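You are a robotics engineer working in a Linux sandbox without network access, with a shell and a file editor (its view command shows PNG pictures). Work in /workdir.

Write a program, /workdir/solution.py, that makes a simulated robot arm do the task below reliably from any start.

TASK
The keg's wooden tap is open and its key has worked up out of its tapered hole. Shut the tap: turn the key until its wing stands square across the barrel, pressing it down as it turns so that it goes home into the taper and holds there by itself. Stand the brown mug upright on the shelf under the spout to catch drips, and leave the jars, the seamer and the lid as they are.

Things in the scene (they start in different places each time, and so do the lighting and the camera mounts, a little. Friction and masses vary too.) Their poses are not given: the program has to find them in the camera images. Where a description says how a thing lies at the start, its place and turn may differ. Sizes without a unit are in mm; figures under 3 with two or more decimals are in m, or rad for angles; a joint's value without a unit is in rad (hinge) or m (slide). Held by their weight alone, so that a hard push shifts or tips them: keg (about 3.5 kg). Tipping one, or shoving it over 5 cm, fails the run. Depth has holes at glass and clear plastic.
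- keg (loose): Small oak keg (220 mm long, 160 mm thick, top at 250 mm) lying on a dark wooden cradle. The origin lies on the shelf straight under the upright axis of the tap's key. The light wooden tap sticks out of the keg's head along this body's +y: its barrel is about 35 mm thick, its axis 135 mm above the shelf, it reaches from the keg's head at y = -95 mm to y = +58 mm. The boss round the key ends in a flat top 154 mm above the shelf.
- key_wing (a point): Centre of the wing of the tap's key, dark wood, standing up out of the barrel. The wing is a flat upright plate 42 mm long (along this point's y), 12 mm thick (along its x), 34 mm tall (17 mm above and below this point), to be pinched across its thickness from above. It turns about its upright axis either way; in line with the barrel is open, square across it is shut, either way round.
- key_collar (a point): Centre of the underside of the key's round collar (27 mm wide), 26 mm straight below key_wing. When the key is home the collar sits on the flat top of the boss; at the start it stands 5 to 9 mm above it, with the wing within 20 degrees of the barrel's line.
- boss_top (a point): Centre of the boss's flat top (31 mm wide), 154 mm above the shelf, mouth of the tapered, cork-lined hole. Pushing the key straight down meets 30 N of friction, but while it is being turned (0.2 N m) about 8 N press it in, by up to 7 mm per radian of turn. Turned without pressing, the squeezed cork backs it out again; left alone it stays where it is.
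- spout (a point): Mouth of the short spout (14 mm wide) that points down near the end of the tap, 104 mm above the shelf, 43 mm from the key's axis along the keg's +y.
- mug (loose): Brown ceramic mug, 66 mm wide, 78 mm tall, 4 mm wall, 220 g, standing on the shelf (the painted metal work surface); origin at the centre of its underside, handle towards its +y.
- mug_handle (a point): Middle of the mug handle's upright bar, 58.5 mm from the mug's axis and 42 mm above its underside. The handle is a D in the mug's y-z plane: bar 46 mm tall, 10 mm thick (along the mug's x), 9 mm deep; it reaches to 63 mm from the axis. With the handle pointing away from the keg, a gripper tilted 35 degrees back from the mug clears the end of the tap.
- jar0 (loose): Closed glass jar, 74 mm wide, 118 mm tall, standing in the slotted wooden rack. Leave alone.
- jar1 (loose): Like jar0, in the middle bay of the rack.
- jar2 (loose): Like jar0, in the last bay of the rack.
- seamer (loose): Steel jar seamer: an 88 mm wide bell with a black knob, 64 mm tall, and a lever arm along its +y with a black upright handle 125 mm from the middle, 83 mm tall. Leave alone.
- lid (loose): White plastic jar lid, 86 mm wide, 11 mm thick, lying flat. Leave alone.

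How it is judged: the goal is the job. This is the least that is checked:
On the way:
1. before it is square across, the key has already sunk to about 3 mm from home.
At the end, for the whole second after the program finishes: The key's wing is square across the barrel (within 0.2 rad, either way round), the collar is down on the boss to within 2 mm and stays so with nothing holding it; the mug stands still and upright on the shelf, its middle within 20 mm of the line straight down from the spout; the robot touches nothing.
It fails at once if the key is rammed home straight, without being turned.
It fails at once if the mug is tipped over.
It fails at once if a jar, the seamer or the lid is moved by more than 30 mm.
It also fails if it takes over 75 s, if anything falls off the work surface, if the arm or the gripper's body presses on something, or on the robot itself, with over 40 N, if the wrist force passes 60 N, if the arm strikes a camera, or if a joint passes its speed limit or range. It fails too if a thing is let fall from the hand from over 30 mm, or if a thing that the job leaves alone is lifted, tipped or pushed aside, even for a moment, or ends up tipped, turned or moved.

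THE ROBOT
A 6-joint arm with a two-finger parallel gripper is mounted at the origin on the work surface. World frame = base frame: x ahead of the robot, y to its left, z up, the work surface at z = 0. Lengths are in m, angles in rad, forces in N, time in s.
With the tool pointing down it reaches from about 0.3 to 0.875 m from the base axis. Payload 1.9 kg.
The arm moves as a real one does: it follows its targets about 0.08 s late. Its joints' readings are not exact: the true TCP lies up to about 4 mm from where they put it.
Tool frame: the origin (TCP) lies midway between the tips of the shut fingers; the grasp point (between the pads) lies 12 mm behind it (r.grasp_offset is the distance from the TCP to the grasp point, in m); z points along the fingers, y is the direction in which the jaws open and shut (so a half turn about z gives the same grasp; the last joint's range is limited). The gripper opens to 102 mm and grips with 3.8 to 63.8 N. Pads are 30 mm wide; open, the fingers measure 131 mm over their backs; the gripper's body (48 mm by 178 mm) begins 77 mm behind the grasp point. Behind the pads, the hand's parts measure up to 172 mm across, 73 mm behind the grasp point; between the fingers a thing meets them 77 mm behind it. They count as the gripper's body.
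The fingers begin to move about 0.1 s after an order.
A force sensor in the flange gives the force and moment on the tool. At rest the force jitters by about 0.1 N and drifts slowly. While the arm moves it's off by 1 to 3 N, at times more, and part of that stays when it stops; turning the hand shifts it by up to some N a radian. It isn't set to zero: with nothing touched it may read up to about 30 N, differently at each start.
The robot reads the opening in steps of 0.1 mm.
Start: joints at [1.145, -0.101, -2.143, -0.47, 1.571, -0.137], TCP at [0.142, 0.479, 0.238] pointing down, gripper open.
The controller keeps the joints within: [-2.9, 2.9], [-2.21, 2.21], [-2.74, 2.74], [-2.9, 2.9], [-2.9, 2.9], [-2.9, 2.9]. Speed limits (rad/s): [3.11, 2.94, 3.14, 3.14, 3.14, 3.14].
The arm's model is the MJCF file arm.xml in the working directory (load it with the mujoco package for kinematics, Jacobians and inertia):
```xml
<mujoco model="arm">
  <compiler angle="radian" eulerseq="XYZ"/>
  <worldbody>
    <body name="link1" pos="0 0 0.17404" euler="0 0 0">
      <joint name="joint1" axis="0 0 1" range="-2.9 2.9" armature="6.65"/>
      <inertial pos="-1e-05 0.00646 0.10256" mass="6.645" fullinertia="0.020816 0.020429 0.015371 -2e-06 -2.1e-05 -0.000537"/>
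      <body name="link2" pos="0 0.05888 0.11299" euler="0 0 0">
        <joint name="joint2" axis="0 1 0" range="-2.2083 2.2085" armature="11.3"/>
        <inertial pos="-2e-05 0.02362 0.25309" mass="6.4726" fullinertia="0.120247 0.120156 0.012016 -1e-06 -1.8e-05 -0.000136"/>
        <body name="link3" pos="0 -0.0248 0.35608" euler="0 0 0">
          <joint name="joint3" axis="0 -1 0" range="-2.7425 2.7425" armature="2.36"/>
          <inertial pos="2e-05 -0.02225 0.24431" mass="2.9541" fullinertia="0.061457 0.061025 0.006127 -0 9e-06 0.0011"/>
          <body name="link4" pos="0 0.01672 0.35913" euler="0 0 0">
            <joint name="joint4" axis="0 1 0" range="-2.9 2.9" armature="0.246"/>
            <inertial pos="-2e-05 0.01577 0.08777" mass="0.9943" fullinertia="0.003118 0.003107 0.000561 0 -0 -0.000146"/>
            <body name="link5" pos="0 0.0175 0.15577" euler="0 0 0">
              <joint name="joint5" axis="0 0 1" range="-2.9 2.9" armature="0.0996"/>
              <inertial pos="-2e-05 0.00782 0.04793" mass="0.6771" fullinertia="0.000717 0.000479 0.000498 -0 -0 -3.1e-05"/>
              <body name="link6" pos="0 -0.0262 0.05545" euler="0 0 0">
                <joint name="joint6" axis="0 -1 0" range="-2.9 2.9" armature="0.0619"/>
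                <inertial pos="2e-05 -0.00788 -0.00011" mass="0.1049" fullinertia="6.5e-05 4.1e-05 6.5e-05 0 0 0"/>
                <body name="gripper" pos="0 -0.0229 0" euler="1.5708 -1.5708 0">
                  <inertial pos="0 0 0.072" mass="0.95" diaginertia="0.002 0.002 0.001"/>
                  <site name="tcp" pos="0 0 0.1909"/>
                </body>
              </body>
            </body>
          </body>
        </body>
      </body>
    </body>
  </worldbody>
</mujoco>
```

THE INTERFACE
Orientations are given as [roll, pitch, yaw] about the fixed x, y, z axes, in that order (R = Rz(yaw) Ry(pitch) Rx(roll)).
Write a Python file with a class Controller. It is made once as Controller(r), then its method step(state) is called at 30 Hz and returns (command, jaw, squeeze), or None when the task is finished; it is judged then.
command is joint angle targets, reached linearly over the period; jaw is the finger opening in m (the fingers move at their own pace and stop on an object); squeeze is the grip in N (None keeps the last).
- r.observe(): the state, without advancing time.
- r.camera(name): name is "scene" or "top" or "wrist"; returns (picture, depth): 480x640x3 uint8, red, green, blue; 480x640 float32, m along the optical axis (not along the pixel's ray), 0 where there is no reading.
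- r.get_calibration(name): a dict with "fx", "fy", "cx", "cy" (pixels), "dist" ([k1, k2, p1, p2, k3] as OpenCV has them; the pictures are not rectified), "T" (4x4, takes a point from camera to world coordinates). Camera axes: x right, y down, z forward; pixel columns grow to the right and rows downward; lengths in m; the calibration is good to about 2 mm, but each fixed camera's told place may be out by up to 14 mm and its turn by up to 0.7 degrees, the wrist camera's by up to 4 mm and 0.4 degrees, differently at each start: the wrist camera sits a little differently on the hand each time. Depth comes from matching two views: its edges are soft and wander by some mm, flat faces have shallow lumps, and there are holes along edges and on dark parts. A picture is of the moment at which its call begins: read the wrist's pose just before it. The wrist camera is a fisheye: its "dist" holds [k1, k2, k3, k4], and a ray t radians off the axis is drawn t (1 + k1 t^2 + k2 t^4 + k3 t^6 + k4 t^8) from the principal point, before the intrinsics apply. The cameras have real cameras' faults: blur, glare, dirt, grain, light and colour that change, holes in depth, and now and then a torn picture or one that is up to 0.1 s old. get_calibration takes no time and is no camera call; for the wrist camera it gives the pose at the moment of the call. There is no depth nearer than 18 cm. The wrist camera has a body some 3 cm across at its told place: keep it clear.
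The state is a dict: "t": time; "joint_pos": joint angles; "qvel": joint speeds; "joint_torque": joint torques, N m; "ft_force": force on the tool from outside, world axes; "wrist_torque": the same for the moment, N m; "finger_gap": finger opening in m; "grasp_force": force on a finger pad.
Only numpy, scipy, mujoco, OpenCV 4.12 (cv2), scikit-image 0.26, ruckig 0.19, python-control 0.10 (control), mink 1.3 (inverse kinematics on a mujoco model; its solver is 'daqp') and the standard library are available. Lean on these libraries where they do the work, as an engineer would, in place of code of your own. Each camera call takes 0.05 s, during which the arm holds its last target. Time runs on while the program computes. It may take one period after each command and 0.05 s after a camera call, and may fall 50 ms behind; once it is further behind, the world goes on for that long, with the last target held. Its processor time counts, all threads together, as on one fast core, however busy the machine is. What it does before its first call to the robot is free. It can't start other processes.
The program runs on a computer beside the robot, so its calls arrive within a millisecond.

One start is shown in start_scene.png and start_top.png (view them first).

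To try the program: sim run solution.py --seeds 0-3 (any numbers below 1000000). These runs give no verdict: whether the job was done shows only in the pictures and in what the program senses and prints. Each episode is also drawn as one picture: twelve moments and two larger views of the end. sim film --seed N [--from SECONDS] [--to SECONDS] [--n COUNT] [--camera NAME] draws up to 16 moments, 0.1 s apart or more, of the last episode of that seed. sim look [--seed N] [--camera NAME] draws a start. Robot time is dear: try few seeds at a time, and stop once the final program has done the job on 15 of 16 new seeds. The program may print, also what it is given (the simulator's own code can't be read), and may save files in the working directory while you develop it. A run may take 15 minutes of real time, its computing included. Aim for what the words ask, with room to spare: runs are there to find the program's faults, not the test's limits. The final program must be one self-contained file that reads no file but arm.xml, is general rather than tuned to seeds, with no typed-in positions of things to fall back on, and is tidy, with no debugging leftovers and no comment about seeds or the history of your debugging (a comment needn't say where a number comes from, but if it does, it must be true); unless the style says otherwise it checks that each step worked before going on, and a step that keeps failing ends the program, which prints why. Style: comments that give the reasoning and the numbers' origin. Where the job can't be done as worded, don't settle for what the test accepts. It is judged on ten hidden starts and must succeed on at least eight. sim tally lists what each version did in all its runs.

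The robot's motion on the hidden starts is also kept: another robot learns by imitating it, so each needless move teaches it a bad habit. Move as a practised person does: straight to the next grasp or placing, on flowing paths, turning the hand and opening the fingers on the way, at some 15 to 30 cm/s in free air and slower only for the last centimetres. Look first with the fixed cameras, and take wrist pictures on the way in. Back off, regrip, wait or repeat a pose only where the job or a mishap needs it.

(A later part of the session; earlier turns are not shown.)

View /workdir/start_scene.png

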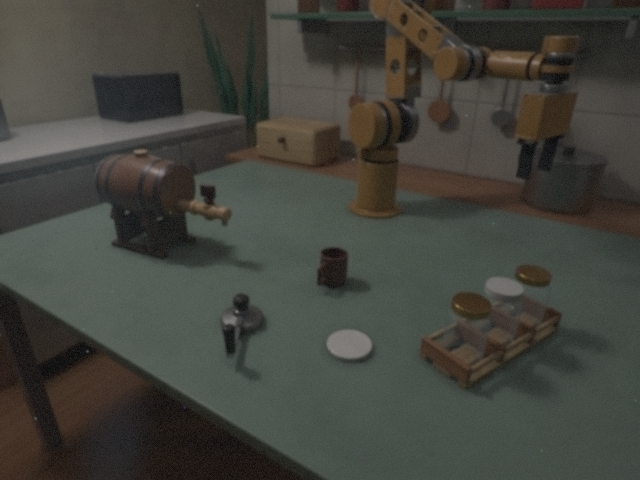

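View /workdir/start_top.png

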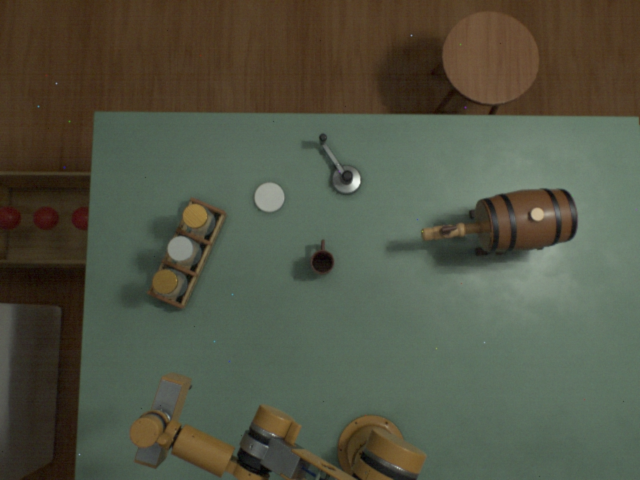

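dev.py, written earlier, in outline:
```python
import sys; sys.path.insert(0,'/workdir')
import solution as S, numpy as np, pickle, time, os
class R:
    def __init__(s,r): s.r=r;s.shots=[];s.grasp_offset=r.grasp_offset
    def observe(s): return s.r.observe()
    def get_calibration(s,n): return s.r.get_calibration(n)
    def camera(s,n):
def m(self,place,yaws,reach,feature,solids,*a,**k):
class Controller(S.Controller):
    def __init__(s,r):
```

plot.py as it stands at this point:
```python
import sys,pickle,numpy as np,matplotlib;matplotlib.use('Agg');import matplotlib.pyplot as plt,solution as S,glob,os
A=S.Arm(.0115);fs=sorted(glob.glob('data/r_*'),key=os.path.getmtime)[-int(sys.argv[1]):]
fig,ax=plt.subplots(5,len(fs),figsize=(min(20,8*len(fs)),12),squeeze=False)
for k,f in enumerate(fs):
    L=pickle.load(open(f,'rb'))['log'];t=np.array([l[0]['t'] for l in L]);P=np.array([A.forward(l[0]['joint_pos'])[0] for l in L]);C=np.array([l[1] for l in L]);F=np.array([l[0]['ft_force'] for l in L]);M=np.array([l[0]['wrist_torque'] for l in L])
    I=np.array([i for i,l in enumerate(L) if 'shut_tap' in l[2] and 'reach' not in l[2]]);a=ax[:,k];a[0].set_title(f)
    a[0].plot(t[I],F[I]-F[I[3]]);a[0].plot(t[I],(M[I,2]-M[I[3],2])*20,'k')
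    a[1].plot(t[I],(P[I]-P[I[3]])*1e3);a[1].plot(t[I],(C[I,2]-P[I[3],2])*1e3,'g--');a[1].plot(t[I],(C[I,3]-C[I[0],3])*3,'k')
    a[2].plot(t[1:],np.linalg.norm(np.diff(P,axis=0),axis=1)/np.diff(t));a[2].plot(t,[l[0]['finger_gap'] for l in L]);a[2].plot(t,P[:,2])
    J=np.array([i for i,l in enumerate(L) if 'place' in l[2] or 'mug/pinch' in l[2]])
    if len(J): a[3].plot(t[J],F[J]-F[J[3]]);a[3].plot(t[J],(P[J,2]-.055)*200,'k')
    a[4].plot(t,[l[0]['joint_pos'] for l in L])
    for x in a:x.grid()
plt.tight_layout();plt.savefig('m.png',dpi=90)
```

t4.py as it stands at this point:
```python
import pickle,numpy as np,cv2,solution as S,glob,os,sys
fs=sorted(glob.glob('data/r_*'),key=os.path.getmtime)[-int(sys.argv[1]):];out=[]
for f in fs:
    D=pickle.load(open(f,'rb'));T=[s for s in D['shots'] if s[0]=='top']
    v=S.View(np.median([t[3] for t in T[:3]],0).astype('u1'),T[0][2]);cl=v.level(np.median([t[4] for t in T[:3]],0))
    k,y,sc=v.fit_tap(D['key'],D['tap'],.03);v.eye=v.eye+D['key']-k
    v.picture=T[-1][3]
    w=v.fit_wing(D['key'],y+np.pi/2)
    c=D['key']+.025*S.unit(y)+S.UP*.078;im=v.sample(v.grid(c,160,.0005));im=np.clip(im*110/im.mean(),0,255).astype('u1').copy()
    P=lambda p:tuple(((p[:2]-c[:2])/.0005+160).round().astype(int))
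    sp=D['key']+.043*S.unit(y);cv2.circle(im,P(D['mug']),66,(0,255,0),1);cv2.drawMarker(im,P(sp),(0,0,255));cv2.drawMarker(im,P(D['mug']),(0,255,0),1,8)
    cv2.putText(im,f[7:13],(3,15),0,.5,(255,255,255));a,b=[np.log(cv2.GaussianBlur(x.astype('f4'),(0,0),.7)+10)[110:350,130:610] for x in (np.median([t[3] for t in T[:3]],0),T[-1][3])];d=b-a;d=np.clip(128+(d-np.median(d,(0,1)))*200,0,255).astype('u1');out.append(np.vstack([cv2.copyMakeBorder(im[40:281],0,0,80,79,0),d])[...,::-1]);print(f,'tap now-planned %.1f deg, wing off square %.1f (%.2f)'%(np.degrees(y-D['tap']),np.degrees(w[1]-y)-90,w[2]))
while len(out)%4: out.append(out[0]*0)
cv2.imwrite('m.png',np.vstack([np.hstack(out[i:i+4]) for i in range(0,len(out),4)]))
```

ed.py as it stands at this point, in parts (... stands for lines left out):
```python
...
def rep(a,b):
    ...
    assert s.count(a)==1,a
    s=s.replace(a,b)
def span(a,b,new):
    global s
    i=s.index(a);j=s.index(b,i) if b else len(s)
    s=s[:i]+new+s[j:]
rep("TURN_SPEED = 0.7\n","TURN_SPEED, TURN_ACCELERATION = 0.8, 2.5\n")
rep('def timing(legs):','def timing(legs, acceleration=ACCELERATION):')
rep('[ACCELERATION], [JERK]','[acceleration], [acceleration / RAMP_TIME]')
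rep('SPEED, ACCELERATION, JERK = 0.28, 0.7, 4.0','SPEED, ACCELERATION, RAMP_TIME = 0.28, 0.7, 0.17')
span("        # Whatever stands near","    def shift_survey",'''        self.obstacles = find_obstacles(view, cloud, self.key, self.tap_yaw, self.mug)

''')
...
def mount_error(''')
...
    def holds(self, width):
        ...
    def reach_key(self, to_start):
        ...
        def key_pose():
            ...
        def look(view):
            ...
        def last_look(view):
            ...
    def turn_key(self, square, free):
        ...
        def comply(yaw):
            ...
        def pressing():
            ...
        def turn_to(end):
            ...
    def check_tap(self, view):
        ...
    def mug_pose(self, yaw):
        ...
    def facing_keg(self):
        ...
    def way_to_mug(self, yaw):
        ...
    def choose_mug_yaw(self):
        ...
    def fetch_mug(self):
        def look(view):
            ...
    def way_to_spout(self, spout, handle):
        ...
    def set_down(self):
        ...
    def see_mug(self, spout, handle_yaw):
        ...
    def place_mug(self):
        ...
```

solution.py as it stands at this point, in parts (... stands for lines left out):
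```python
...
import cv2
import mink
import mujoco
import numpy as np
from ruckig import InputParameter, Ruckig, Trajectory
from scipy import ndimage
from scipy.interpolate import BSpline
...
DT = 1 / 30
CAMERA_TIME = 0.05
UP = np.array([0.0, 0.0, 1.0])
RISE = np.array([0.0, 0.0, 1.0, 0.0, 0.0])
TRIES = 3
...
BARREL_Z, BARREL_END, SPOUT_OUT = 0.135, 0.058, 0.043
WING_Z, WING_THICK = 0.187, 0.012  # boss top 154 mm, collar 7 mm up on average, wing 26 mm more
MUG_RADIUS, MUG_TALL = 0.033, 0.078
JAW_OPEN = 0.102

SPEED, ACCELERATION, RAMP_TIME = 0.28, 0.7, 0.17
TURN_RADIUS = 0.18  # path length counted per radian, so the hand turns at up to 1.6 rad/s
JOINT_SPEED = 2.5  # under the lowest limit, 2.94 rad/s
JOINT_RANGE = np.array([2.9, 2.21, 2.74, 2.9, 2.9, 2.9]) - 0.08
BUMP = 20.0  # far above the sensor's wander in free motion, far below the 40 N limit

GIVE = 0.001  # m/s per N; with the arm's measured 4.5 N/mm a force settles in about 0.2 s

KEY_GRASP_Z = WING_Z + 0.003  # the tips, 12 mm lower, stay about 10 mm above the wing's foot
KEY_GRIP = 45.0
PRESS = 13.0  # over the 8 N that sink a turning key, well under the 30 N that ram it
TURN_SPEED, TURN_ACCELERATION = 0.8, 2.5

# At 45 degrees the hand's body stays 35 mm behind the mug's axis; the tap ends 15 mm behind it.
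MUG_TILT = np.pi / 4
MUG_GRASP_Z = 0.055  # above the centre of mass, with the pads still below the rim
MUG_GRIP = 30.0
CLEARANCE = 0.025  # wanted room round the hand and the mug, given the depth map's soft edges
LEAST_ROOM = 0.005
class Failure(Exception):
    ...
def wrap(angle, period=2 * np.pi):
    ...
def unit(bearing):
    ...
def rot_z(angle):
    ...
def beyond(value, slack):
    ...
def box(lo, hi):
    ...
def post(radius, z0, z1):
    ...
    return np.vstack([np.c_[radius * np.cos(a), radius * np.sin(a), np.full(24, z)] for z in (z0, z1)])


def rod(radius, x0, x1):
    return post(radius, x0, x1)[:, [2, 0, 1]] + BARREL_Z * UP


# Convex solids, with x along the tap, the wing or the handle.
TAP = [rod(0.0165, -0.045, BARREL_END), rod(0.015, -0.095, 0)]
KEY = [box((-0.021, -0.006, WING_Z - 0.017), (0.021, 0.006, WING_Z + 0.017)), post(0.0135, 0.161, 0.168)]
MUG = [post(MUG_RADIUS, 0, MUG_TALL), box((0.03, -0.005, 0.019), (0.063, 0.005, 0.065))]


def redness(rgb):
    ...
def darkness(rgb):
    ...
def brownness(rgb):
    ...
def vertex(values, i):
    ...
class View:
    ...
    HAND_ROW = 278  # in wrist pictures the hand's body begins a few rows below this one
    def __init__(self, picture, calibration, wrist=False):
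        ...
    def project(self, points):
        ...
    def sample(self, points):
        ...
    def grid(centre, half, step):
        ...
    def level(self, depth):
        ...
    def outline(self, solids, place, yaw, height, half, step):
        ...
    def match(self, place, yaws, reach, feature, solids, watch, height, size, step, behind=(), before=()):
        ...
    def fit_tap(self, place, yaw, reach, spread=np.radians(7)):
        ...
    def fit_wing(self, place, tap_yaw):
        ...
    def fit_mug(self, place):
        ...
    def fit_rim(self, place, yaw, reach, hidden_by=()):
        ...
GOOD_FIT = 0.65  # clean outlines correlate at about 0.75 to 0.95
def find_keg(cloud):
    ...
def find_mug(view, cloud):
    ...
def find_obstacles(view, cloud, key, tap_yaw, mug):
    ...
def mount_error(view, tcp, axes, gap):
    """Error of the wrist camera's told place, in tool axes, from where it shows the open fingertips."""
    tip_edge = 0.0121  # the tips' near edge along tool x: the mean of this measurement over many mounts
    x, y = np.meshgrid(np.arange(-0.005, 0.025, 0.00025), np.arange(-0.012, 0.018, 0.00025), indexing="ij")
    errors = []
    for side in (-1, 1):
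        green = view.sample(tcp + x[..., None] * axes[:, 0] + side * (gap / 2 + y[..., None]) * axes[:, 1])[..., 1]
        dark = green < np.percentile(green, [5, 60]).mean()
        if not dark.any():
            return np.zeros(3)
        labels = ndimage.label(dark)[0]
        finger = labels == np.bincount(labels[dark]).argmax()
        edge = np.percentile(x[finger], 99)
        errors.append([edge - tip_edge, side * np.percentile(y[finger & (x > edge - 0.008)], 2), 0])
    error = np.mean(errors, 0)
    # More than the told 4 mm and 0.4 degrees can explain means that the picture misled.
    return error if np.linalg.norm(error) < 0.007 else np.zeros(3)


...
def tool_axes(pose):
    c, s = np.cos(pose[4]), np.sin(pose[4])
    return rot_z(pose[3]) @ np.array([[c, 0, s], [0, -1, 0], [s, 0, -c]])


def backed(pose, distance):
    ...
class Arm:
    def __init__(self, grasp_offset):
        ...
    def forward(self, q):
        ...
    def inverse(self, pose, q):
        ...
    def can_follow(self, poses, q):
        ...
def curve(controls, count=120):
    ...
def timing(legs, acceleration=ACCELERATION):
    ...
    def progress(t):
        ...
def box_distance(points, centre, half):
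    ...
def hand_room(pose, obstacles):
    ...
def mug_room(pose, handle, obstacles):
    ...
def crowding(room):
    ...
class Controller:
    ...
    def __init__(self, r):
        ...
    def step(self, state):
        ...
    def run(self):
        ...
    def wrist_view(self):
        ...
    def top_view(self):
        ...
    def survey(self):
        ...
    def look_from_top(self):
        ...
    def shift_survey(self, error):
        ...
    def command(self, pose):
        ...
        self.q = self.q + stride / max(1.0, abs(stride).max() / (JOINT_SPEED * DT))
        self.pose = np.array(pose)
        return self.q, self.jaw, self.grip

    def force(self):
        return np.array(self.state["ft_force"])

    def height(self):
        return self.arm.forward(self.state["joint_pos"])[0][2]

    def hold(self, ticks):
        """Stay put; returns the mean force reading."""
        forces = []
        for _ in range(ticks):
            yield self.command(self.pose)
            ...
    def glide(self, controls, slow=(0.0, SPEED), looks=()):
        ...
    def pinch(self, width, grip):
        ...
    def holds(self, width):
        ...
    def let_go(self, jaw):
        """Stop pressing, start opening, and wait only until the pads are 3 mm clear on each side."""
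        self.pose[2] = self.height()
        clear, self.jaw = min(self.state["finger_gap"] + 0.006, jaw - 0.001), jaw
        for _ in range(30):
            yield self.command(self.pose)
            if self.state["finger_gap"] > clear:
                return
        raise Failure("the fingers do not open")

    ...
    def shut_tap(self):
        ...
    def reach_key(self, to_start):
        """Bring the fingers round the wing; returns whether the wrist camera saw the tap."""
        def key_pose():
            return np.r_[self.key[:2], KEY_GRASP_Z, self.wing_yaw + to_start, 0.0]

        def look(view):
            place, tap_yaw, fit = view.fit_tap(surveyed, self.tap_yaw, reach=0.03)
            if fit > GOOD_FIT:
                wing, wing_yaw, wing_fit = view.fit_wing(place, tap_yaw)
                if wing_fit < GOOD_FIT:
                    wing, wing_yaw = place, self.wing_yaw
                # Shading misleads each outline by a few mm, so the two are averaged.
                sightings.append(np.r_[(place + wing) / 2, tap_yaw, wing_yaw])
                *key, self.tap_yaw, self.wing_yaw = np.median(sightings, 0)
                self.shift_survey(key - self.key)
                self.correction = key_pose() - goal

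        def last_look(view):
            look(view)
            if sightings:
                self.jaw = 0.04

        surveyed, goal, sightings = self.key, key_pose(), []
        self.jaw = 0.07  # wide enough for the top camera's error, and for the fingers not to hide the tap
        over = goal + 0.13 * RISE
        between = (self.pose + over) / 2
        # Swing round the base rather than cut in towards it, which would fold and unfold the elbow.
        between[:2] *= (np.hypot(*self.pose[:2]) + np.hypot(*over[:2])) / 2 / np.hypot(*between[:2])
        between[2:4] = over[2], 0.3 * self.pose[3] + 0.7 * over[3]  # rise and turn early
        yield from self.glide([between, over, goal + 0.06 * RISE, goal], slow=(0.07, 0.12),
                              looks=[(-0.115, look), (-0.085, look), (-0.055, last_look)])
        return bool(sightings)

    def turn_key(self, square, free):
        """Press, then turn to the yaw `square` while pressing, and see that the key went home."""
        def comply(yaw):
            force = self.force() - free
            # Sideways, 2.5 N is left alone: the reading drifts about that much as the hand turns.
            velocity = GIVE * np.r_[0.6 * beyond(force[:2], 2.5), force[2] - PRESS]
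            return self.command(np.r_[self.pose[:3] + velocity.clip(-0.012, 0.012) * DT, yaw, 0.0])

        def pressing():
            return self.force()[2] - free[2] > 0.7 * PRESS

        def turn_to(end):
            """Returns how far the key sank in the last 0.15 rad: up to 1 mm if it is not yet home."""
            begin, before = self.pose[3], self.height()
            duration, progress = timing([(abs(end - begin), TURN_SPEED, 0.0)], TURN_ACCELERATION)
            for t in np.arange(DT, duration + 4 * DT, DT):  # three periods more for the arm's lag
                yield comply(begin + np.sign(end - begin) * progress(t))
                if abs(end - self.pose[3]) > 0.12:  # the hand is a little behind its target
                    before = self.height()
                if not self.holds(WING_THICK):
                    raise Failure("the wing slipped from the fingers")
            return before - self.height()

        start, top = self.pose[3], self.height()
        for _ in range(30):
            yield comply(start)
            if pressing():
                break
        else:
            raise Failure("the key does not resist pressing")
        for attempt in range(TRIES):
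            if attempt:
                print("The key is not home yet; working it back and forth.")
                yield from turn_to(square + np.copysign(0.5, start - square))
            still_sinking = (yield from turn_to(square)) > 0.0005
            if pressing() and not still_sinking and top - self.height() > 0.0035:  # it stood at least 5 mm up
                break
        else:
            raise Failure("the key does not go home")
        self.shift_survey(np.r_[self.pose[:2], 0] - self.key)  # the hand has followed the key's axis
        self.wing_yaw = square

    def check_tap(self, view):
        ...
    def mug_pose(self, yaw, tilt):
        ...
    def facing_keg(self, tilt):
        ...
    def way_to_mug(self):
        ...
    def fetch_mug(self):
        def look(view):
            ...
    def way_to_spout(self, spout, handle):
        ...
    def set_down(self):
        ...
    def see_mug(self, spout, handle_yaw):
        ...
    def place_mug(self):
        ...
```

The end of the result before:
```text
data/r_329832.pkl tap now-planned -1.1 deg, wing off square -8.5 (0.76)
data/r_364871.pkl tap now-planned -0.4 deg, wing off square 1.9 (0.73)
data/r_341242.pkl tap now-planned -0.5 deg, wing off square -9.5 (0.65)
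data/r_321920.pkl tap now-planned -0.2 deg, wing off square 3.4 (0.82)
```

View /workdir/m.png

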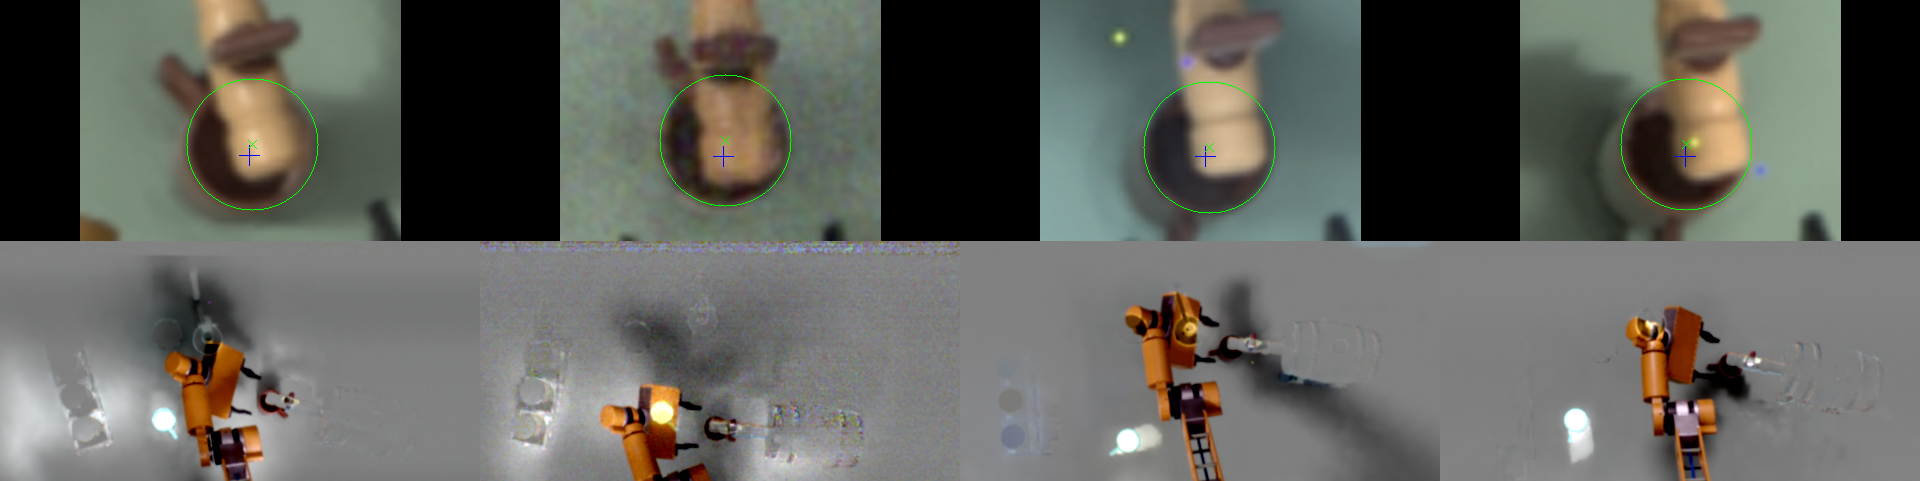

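```bash
cd /workdir; cat > ed4.py <<'E'
exec(open('ed.py').read().split('rep("TURN_SPEED')[0])
rep('''    def height(self):
        return self.arm.forward(self.state["joint_pos"])[0][2]
''','''    def position(self):
        return self.arm.forward(self.state["joint_pos"])[0]

    def height(self):
        return self.position()[2]
''')
rep("self.pose[2] = self.height()","self.pose[:3] = self.position()")
rep("np.r_[self.pose[:2], 0] - self.key","self.position() * [1, 1, 0] - self.key")
rep('''                sightings.append(np.r_[(place + wing) / 2, tap_yaw, wing_yaw])
                *key, self.tap_yaw, self.wing_yaw = np.median(sightings, 0)
''','''                sightings.append(np.r_[(place + wing) / 2, tap_yaw])
                wing_yaws.append(wing_yaw)
                *key, self.tap_yaw = np.median(sightings, 0)
                self.wing_yaw = np.median(wing_yaws)
''')
rep("surveyed, goal, sightings = self.key, key_pose(), []","surveyed, goal, sightings, wing_yaws = self.key, key_pose(), [], [self.wing_yaw]")
rep("over many mounts","over eight mounts")
rep("stay about 10 mm above","stay about 8 mm above")
rep("measured 4.5 N/mm a force settles in about 0.2 s","stiffness of about 4 N/mm a force settles in some 0.25 s")
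rep("# Convex solids, with x along the tap, the wing or the handle.","# Convex solids, with x along the tap, the wing or the handle. The tap's two radii and the\n# collar's thickness are estimates from pictures; the rest is from the description.")
rep("np.array([[c, 0, s], [0, -1, 0], [s, 0, -c]])","np.array([[c, 0, s], [0, -1, 0], [s, 0, -c]])")
open('solution.py','w').write(s)
E
python ed4.py
cat > fault.py <<'E'
import sys; sys.path.insert(0,'/workdir')
import dev,solution as S,numpy as np,builtins
def pr(*a): builtins.print(*a); S.PRESS=13.
S.print=pr
class Controller(dev.Controller):
    def __init__(s,r):
        super().__init__(r);s.mode=r.get_calibration('top')['T'][0][3]>.3295
        cf=s.arm.can_follow;s.arm.can_follow=lambda P,q:P[-1][4]<0 and cf(P,q)
        if s.mode: S.PRESS=5.
        s.n=0
    def set_down(s):
        if s.mode and not s.n: yield from s.glide([s.pose+np.array([.018,0,0,0,0])])
        s.n+=1
        yield from super().set_down()
E
sim run fault.py --seeds 1-2; python plot.py 2
```

View /workdir/m.png

```text
seed 1: ran (16.92 s, 0.22 s of it while the program computed)
  peaks (forces smoothed over 0.04 s; joint_speed as a share of its limit): {'wrist_N': 16.97, 'joint_speed': 0.68}
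  printed:
    Done: the tap is shut and the mug stands under the spout.
    Ttap 607.9 -29.6 105 (0.94) | Twing 609.0 -28.6 105 (0.90) | Tmug 580.6 234.0 351 (0.90) | wtap 612.4 -31.6 106 (0.92) | wwing 615.5 -30.6 104 (0.84) | wtap 612.5 -31.7 106 (0.92) | wwing 615.4 -30.5 103 (0.84) | wtap 612.9 -31.9 106 (0.92) | wwing 615.5 -30.7 101 (0.81) | wtap 612.5 -31.9 106 (0.91) | wrim 574.7 238.4 351 (0.81) | wrim 574.3 238.0 351 (0.80) | wrim 575.4 235.6 351 (0.79) | Trim 606.9 14.4 316 (0.94)
    mug-spout [3.8329 3.7891]
    log 327135 key [ 0.6149 -0.0307  0.    ] tap 106.0 mount [-0.0011 -0.0026  0.    ]
seed 2: ran (22.38 s, 0.27 s of it while the program computed)
  peaks (forces smoothed over 0.04 s; joint_speed as a share of its limit): {'wrist_N': 16.24, 'joint_speed': 0.41}
  printed:
    The key is not home yet; working it back and forth.
    The mug stands off the spout's line; moving it.
    Done: the tap is shut and the mug stands under the spout.
    Ttap 539.1 -29.3 76 (0.94) | Twing 537.4 -31.2 77 (0.84) | Tmug 549.7 165.3 252 (0.91) | wtap 532.8 -28.2 75 (0.89) | wwing 532.5 -28.3 76 (0.73) | wtap 532.8 -29.0 76 (0.91) | wwing 533.2 -28.6 81 (0.81) | wtap 532.8 -28.7 76 (0.92) | wwing 532.9 -29.5 82 (0.81) | wtap 535.2 -27.0 75 (0.90) | wrim 544.8 174.8 252 (0.89) | wrim 543.7 176.7 252 (0.87) | wrim 540.5 175.1 252 (0.85) | Trim 564.4 13.1 252 (0.80) | Trim 547.9 12.7 252 (0.89)
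    mug-spout [ 3.1186 -1.7416]
    log 345578 key [ 0.5342 -0.0273  0.    ] tap 75.9 mount [-0.002   0.0009  0.    ]
seed 1 drawn, picture: /workdir/pics/film_20_1.png
seed 2 drawn, picture: /workdir/pics/film_20_2.png
2 run
```

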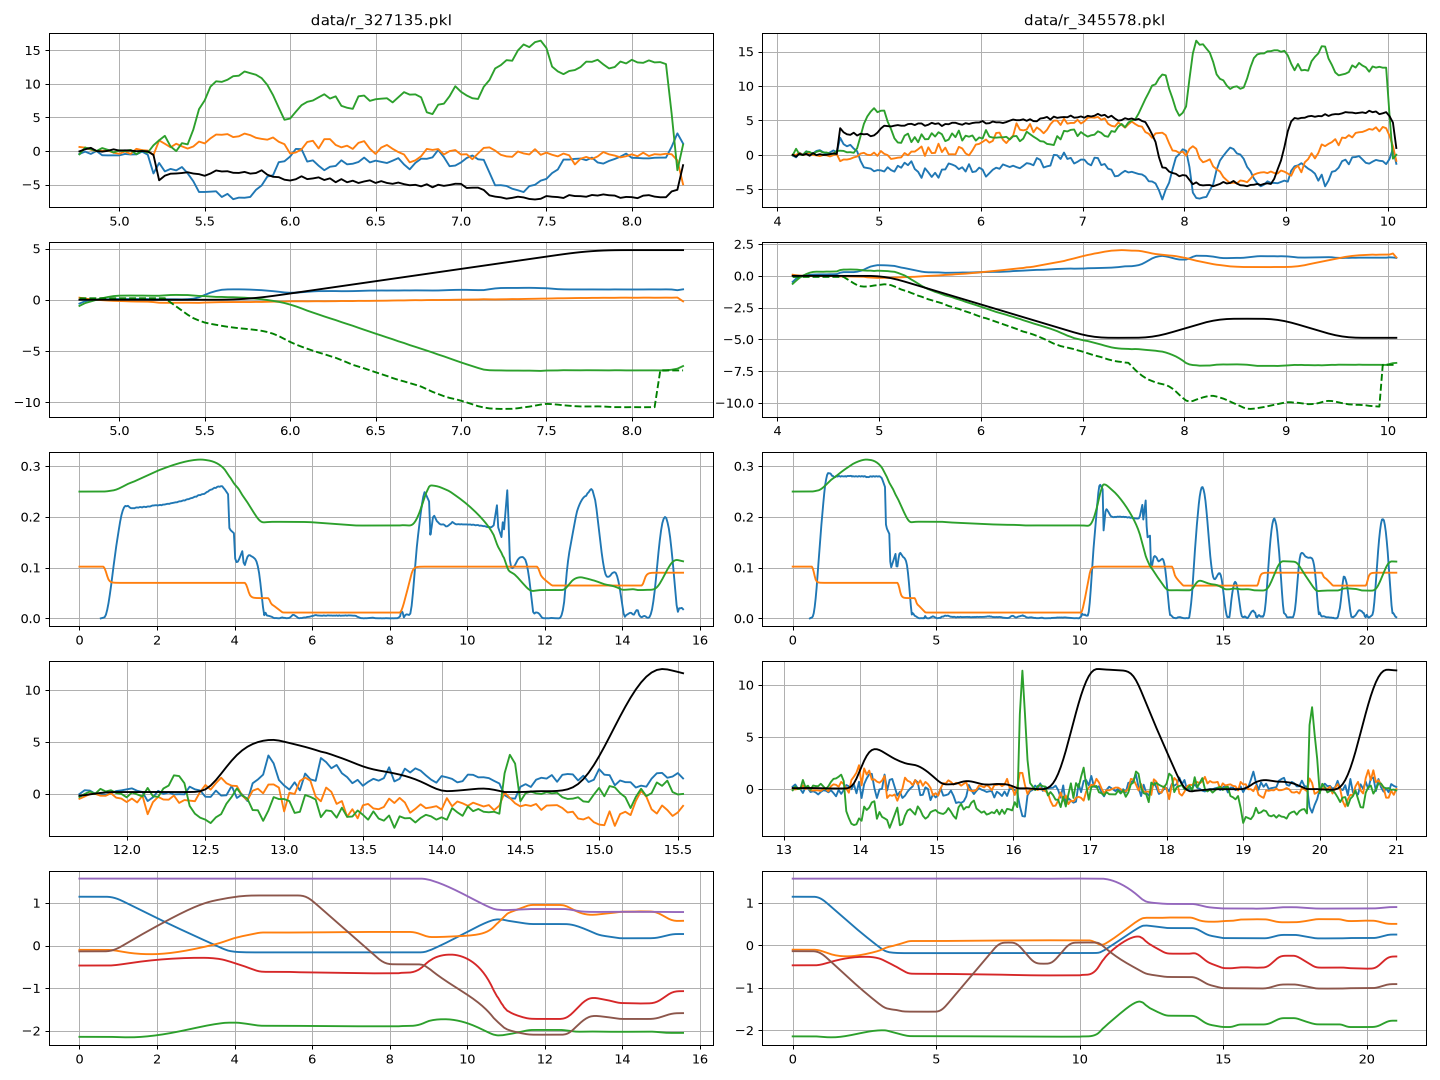

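```bash
cd /workdir; sed -n '1,50p;345,520p' solution.py; python -m pyflakes solution.py 2>&1 | head; awk 'length>120' solution.py; sim run dev.py --seeds 100-107 | grep -v drawn | cut -c1-520; python t4.py 8
```

View /workdir/m.png

```text
"""Shut the keg's tap, then stand the mug under its spout.

The top camera finds everything once; wrist pictures on the way in remove its error; the force
sensor guides the key. The mug is held round its body with the hand tilted, so that the hand
stays clear of the tap and the handle may point any way at the start.

A pose is [x, y, z, yaw, tilt]: the grasp point, the bearing of the wrist camera's side of the
hand, and how far the fingers lean from straight down towards that bearing. The jaws always
open level. An object's yaw is the bearing of its tap, wing or handle. Units are m, rad, N, s.
"""
import cv2
import mink
import mujoco
import numpy as np
from ruckig import InputParameter, Ruckig, Trajectory
from scipy import ndimage
from scipy.interpolate import BSpline

cv2.setNumThreads(1)  # all threads count as computing time

DT = 1 / 30
CAMERA_TIME = 0.05
UP = np.array([0.0, 0.0, 1.0])
RISE = np.array([0.0, 0.0, 1.0, 0.0, 0.0])
TRIES = 3

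# Sizes from the task's description.
BARREL_Z, BARREL_END, SPOUT_OUT = 0.135, 0.058, 0.043
WING_Z, WING_THICK = 0.187, 0.012  # boss top 154 mm, collar 7 mm up on average, wing 26 mm more
MUG_RADIUS, MUG_TALL = 0.033, 0.078
JAW_OPEN = 0.102

SPEED, ACCELERATION, RAMP_TIME = 0.28, 0.7, 0.17
TURN_RADIUS = 0.18  # path length counted per radian, so the hand turns at up to 1.6 rad/s
JOINT_SPEED = 2.5  # under the lowest limit, 2.94 rad/s
JOINT_RANGE = np.array([2.9, 2.21, 2.74, 2.9, 2.9, 2.9]) - 0.08
BUMP = 20.0  # far above the sensor's wander in free motion, far below the 40 N limit

GIVE = 0.001  # m/s per N; with the arm's stiffness of about 4 N/mm a force settles in some 0.25 s

KEY_GRASP_Z = WING_Z + 0.003  # the tips, 12 mm lower, stay about 8 mm above the wing's foot
KEY_GRIP = 45.0
PRESS = 13.0  # over the 8 N that sink a turning key, well under the 30 N that ram it
TURN_SPEED, TURN_ACCELERATION = 0.8, 2.5

# At 45 degrees the hand's body stays 35 mm behind the mug's axis; the tap ends 15 mm behind it.
MUG_TILT = np.pi / 4
MUG_GRASP_Z = 0.055  # above the centre of mass, with the pads still below the rim
MUG_GRIP = 30.0
CLEARANCE = 0.025  # wanted room round the hand and the mug, given the depth map's soft edges

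def curve(controls, count=120):
    """Poses along a B-spline: it leaves and arrives along the first and last legs of its controls."""
    k = min(3, len(controls) - 1)
    knots = np.r_[np.zeros(k), np.linspace(0, 1, len(controls) - k + 1), np.ones(k)]
    return BSpline(knots, np.array(controls), k)(np.linspace(0, 1, count))


def timing(legs, acceleration=ACCELERATION):
    """Jerk-limited progress over legs of (end position, top speed, end speed): (duration, function)."""
    goal, pieces = InputParameter(1), []
    goal.current_position, goal.current_velocity = [0.0], [0.0]
    goal.max_acceleration, goal.max_jerk = [acceleration], [acceleration / RAMP_TIME]
    for end, top_speed, end_speed in legs:
        goal.target_position, goal.target_velocity, goal.max_velocity = [end], [end_speed], [top_speed]
        pieces.append(Trajectory(1))
        Ruckig(1).calculate(goal, pieces[-1])
        goal.current_position, goal.current_velocity = [end], [end_speed]

    def progress(t):
        for piece in pieces:
            if t < piece.duration:
                return piece.at_time(t)[0][0]
            t -= piece.duration
        return legs[-1][0]

    return sum(piece.duration for piece in pieces), progress


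def box_distance(points, centre, half):
    return np.linalg.norm(beyond(points - centre, np.array(half)), axis=1).min(initial=1.0)


def hand_room(pose, obstacles):
    """Least distance from the obstacle points to the open fingers, the gripper's body and the camera."""
    local = (obstacles - pose[:3]) @ tool_axes(pose)
    return min(box_distance(local, (0, 0, -0.031), (0.015, 0.066, 0.043)),
               box_distance(local, (0, 0, -0.14), (0.024, 0.089, 0.067)),
               box_distance(local, (0.05, 0, -0.16), (0.04, 0.02, 0.02)))


def mug_room(pose, handle, obstacles):
    """The same for the held mug, whose handle points at `handle` from the hand's yaw."""
    local = (obstacles - pose[:3]) @ rot_z(pose[3] + handle)
    return min(np.hypot(local[:, 0], local[:, 1]).min(initial=1.0) - MUG_RADIUS,
               box_distance(local, (0.047, 0, -0.013), (0.016, 0.005, 0.023)))


def crowding(room):
    """Cost, in radians of turning, of having less room than wanted."""
    return 200 * max(CLEARANCE - room, 0)


# ---------------------------------------------------------------- acting

class Controller:
    """The job is one generator; each command that it yields takes one period."""

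    def __init__(self, r):
        self.r = r
        self.arm = Arm(r.grasp_offset)
        self.state = r.observe()
        self.q = np.array(self.state["joint_pos"])
        point, axes = self.arm.forward(self.q)
        self.pose = np.r_[point, np.arctan2(axes[1, 0], axes[0, 0]), 0.0]
        self.jaw, self.grip = JAW_OPEN, KEY_GRIP
        self.correction = np.zeros(5)  # what pictures have added to the present move's goal
        self.mount = np.zeros(3)
        self.job = self.run()

    def step(self, state):
        self.state = state
        try:
            return next(self.job, None)
        except Failure as reason:
            print(f"Stopped: {reason}.")
            return None

    def run(self):
        self.survey()
        yield from self.shut_tap()
        yield from self.fetch_mug()
        yield from self.place_mug()
        print("Done: the tap is shut and the mug stands under the spout.")

    # Looking

    def wrist_view(self):
        calibration, axes = self.r.get_calibration("wrist"), tool_axes(self.pose)
        view = View(self.r.camera("wrist")[0], calibration, wrist=True)
        view.eye = view.eye - axes @ self.mount
        return view

    def top_view(self):
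        self.top.picture = self.r.camera("top")[0]
        return self.top

    def survey(self):
        """Find the key, the mug and the obstacles, and calibrate the wrist camera on the fingertips."""
        axes = tool_axes(self.pose)
        tcp = self.pose[:3] + self.arm.grasp_offset * axes[:, 2]
        self.mount = np.median([mount_error(self.wrist_view(), tcp, axes, self.state["finger_gap"])
                                for _ in range(3)], 0)
        for tries_left in reversed(range(TRIES)):
            try:
                return self.look_from_top()
            except Failure:
                if not tries_left:
                    raise

    def look_from_top(self):
        pictures, depths = zip(*[self.r.camera("top") for _ in range(3)])  # a median drops a torn one
        view = View(np.median(pictures, 0).astype(np.uint8), self.r.get_calibration("top"))
        cloud = view.level(np.median(depths, 0))
        self.key, self.tap_yaw, tap_fit = view.fit_tap(*find_keg(cloud), reach=0.015)
        self.wing_yaw = view.fit_wing(self.key, self.tap_yaw)[1]
        self.mug, self.handle_yaw, mug_fit = view.fit_mug(find_mug(view, cloud))
        if min(tap_fit, mug_fit) < GOOD_FIT:
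            raise Failure("the tap or the mug does not match its outline in the top picture")
        self.obstacles = find_obstacles(view, cloud, self.key, self.tap_yaw, self.mug)
        self.top = view

    def shift_survey(self, error):
        """The top camera's error is much the same everywhere, so one sighting corrects it all."""
        self.key, self.mug, self.obstacles = self.key + error, self.mug + error, self.obstacles + error
        self.top.eye = self.top.eye + error

    # Moving

    def command(self, pose):
        q = self.arm.inverse(pose, self.q)
        if np.any(abs(q) > JOINT_RANGE + 0.07):
            raise Failure("the arm would leave a joint's range")
        stride = q - self.q
        self.q = self.q + stride / max(1.0, abs(stride).max() / (JOINT_SPEED * DT))
        self.pose = np.array(pose)
        return self.q, self.jaw, self.grip

    def force(self):
        return np.array(self.state["ft_force"])

    def position(self):
        return self.arm.forward(self.state["joint_pos"])[0]

    def height(self):
        return self.position()[2]

    def hold(self, ticks):
        """Stay put; returns the mean force reading."""
        forces = []
        for _ in range(ticks):
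            yield self.command(self.pose)
            forces.append(self.force())
        return np.mean(forces, 0)

    def glide(self, controls, slow=(0.0, SPEED), looks=()):
        """Flow from the present pose along a spline.

        `slow` is the length and speed of the last stretch. `looks` holds (distance, action): each
        action gets a wrist picture taken that far along the path (from its end if negative), and
        may set self.correction, which is eased into the rest of the move.
        """
        poses = curve([self.pose, *controls])
        strides = np.diff(poses, axis=0) * [1, 1, 1, TURN_RADIUS, TURN_RADIUS]
        along = np.r_[0, np.cumsum(np.linalg.norm(strides, axis=1))]
        length, (stretch, slow_speed) = along[-1], slow
        if not stretch:
            legs = [(length, SPEED, 0.0)]
        elif length > stretch + 0.04:
            legs = [(length - stretch, SPEED, slow_speed), (length, slow_speed, 0.0)]
        else:
            legs = [(length, slow_speed, 0.0)]
        duration, progress = timing(legs)
        looks = [(at if at >= 0 else length + at, action) for at, action in looks]
        self.correction, halfway, eased = np.zeros(5), np.zeros(5), np.zeros(5)
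        t, pace, owed, free = 0.0, 1.0, 0.0, self.force()
seed 100: ran (21.78 s, 0.23 s of it while the program computed)
  peaks (forces smoothed over 0.04 s; joint_speed as a share of its limit): {'wrist_N': 14.81, 'joint_speed': 0.43}
  printed:
    The mug stands off the spout's line; moving it.
    The mug stands off the spout's line; moving it.
    Stopped: the mug could not be gripped again.
    Ttap 564.6 0.8 74 (0.94) | Twing 566.1 1.7 79 (0.86) | Tmug 436.8 332.7 48 (0.87) | wtap 562.0 12.6 74 (0.86) | wwing 564.6 16.4 85 (0.76) | wtap 562.7 14.0 74 (0.90) | wwing 565.0 14.5 86 (0.86) | wtap 562.7 14.1 74 (0.90) | wwing 565.1 15.5 85 (0.85) | wtap 563.4 15.2 73 (0.90) | wrim 442.6 350.1 48 (0.80) | wrim 442.7 350.9 48 (0.78) | wrim 442.9 351.1 48 (0.79) | Trim 567.3 70.3 93 (0.71) | Trim 566.3 69.3 93 (0.68)
    mug-spout [-10.2541  12.3021]
    log 358710 key [0.5648 0.0156 0.    ] tap 74.1 mount [-0.002  -0.0001  0.    ]
seed 101: ran (17.51 s, 0.24 s of it while the program computed)
  peaks (forces smoothed over 0.04 s; joint_speed as a share of its limit): {'wrist_N': 14.63, 'joint_speed': 0.58}
  printed:
    Done: the tap is shut and the mug stands under the spout.
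    Ttap 569.1 -168.0 94 (0.95) | Twing 571.1 -164.7 107 (0.59) | Tmug 482.8 211.6 302 (0.94) | wtap 573.8 -168.5 93 (0.90) | wwing 576.7 -163.5 120 (0.63) | wtap 573.8 -167.3 94 (0.88) | wwing 573.9 -162.3 121 (0.47) | wtap 573.3 -166.6 94 (0.88) | wwing 574.9 -163.4 121 (0.60) | wtap 577.3 -166.6 93 (0.90) | wrim 484.2 212.8 302 (0.76) | wrim 484.1 214.1 302 (0.76) | wrim 484.4 214.5 302 (0.77) | Trim 577.6 -125.4 302 (0.87)
    mug-spout [ 5.1234 -3.1731]
    log 341976 key [ 0.5754 -0.1651  0.    ] tap 93.9 mount [-0.0015  0.0006  0.    ]
seed 102: ran (16.59 s, 0.23 s of it while the program computed)
  peaks (forces smoothed over 0.04 s; joint_speed as a share of its limit): {'wrist_N': 14.34, 'joint_speed': 0.39}
  printed:
    Done: the tap is shut and the mug stands under the spout.
    Ttap 468.6 -60.9 83 (0.94) | Twing 464.9 -55.9 101 (0.75) | Tmug 535.5 275.2 337 (0.92) | wtap 463.1 -63.0 81 (0.85) | wwing 462.2 -58.0 88 (0.51) | wtap 463.6 -63.6 82 (0.87) | wwing 461.7 -58.6 91 (0.59) | wtap 463.4 -63.6 83 (0.88) | wwing 461.4 -58.6 92 (0.67) | wtap 466.8 -62.1 82 (0.87) | wrim 525.6 276.9 337 (0.91) | wrim 525.4 279.2 337 (0.90) | wrim 525.7 279.6 337 (0.90) | Trim 472.9 -24.6 292 (0.90)
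    mug-spout [ 2.0183 -6.8683]
    log 343832 key [ 0.4653 -0.0604  0.    ] tap 82.5 mount [ 0.0034 -0.0005  0.    ]
seed 103: ran (18.15 s, 0.22 s of it while the program computed)
  peaks (forces smoothed over 0.04 s; joint_speed as a share of its limit): {'wrist_N': 17.04, 'joint_speed': 0.62}
  printed:
    Done: the tap is shut and the mug stands under the spout.
    Ttap 422.3 -189.6 103 (0.94) | Twing 420.7 -184.6 109 (0.79) | Tmug 448.4 354.9 0 (0.90) | wtap 423.3 -201.2 103 (0.90) | wwing 423.3 -197.2 102 (0.80) | wtap 423.5 -200.7 102 (0.91) | wwing 422.2 -195.7 102 (0.78) | wtap 423.5 -199.9 102 (0.90) | wwing 420.8 -194.9 108 (0.82) | wtap 425.4 -197.8 102 (0.92) | wrim 438.6 350.9 0 (0.80) | wrim 438.6 350.9 0 (0.79) | wrim 439.4 350.2 0 (0.79) | Trim 416.6 -152.5 -50 (0.90)
    mug-spout [2.2526 2.5133]
    log 349411 key [ 0.4236 -0.197   0.    ] tap 102.5 mount [-0.0008  0.002   0.    ]
seed 104: ran (16.38 s, 0.22 s of it while the program computed)
  peaks (forces smoothed over 0.04 s; joint_speed as a share of its limit): {'wrist_N': 14.81, 'joint_speed': 0.53}
  printed:
    Done: the tap is shut and the mug stands under the spout.
    Ttap 552.2 -97.0 77 (0.94) | Twing 555.3 -92.6 82 (0.66) | Tmug 483.0 163.1 262 (0.93) | wtap 552.1 -99.8 76 (0.85) | wwing 557.1 -94.8 103 (0.51) | wtap 552.1 -102.5 77 (0.89) | wwing 555.4 -97.5 104 (0.47) | wtap 552.4 -101.9 77 (0.90) | wwing 555.5 -96.9 104 (0.51) | wtap 557.1 -102.0 76 (0.89) | wrim 484.3 163.7 262 (0.73) | wrim 485.1 164.8 262 (0.70) | wrim 485.2 164.4 262 (0.69) | Trim 567.0 -65.1 262 (0.89)
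    mug-spout [ 2.7072 -7.6433]
    log 362576 key [ 0.5545 -0.0993  0.    ] tap 76.8 mount [-0.0016 -0.0008  0.    ]
seed 105: ran (16.47 s, 0.2 s of it while the program computed)
  peaks (forces smoothed over 0.04 s; joint_speed as a share of its limit): {'wrist_N': 14.67, 'joint_speed': 0.5}
  printed:
    Done: the tap is shut and the mug stands under the spout.
    Ttap 576.1 59.9 90 (0.95) | Twing 573.4 60.2 81 (0.79) | Tmug 458.4 243.2 339 (0.93) | wtap 568.4 56.0 90 (0.88) | wwing 564.3 56.9 77 (0.79) | wtap 568.5 55.4 90 (0.88) | wwing 564.8 56.3 79 (0.81) | wtap 568.3 55.3 90 (0.90) | wwing 564.0 55.4 77 (0.76) | wtap 567.1 55.6 90 (0.90) | wrim 443.3 242.7 339 (0.80) | wrim 443.1 243.6 339 (0.80) | wrim 443.1 243.8 339 (0.81) | Trim 573.6 94.5 299 (0.91)
    mug-spout [ 4.4292 -5.7052]
    log 340745 key [0.5694 0.0572 0.    ] tap 90.4 mount [0.0013 0.0035 0.    ]
seed 106: ran (15.93 s, 0.23 s of it while the program computed)
  peaks (forces smoothed over 0.04 s; joint_speed as a share of its limit): {'wrist_N': 14.59, 'joint_speed': 0.49}
  printed:
    Done: the tap is shut and the mug stands under the spout.
    Ttap 494.3 -57.9 88 (0.94) | Twing 493.8 -58.7 92 (0.87) | Tmug 487.4 226.7 180 (0.90) | wtap 494.9 -48.1 88 (0.89) | wwing 494.9 -46.9 90 (0.82) | wtap 494.9 -48.5 89 (0.91) | wwing 495.0 -47.3 94 (0.85) | wtap 495.0 -48.3 89 (0.91) | wwing 495.1 -47.5 93 (0.84) | wtap 497.8 -47.3 88 (0.90) | wrim 494.6 241.9 180 (0.73) | wrim 497.0 244.2 180 (0.74) | wrim 498.0 245.5 180 (0.75) | Trim 500.5 -7.7 240 (0.89)
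    mug-spout [ 2.9178 -4.1852]
    log 336827 key [ 0.4965 -0.0465  0.    ] tap 88.6 mount [0.0001 0.0005 0.    ]
seed 107: ran (17.32 s, 0.23 s of it while the program computed)
  peaks (forces smoothed over 0.04 s; joint_speed as a share of its limit): {'wrist_N': 16.75, 'joint_speed': 0.58}
  printed:
    Done: the tap is shut and the mug stands under the spout.
    Ttap 525.9 -128.5 98 (0.95) | Twing 528.0 -126.1 95 (0.83) | Tmug 391.1 187.8 111 (0.93) | wtap 531.7 -123.6 98 (0.92) | wwing 533.6 -120.5 91 (0.81) | wtap 531.6 -124.2 98 (0.92) | wwing 533.1 -120.8 92 (0.84) | wtap 531.7 -124.8 99 (0.91) | wwing 533.4 -121.3 93 (0.84) | wtap 531.7 -123.5 98 (0.90) | wrim 393.3 192.0 111 (0.77) | wrim 392.9 193.7 111 (0.79) | wrim 392.6 194.4 111 (0.81) | Trim 534.6 -81.5 111 (0.88)
    mug-spout [ 6.8564 -2.0673]
    log 332004 key [ 0.5341 -0.1219  0.    ] tap 98.5 mount [0.001 0.001 0.   ]
8 run
data/r_349411.pkl tap now-planned 0.1 deg, wing off square -7.2 (0.78)
data/r_341976.pkl tap now-planned -0.1 deg, wing off square -7.1 (0.65)
data/r_343832.pkl tap now-planned 0.0 deg, wing off square 8.6 (0.66)
data/r_358710.pkl tap now-planned 0.3 deg, wing off square -8.8 (0.74)
data/r_362576.pkl tap now-planned 0.5 deg, wing off square 3.9 (0.51)
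data/r_340745.pkl tap now-planned -0.6 deg, wing off square 11.5 (0.67)
data/r_336827.pkl tap now-planned -0.3 deg, wing off square 11.3 (0.56)
data/r_332004.pkl tap now-planned -0.6 deg, wing off square -5.1 (0.84)
```

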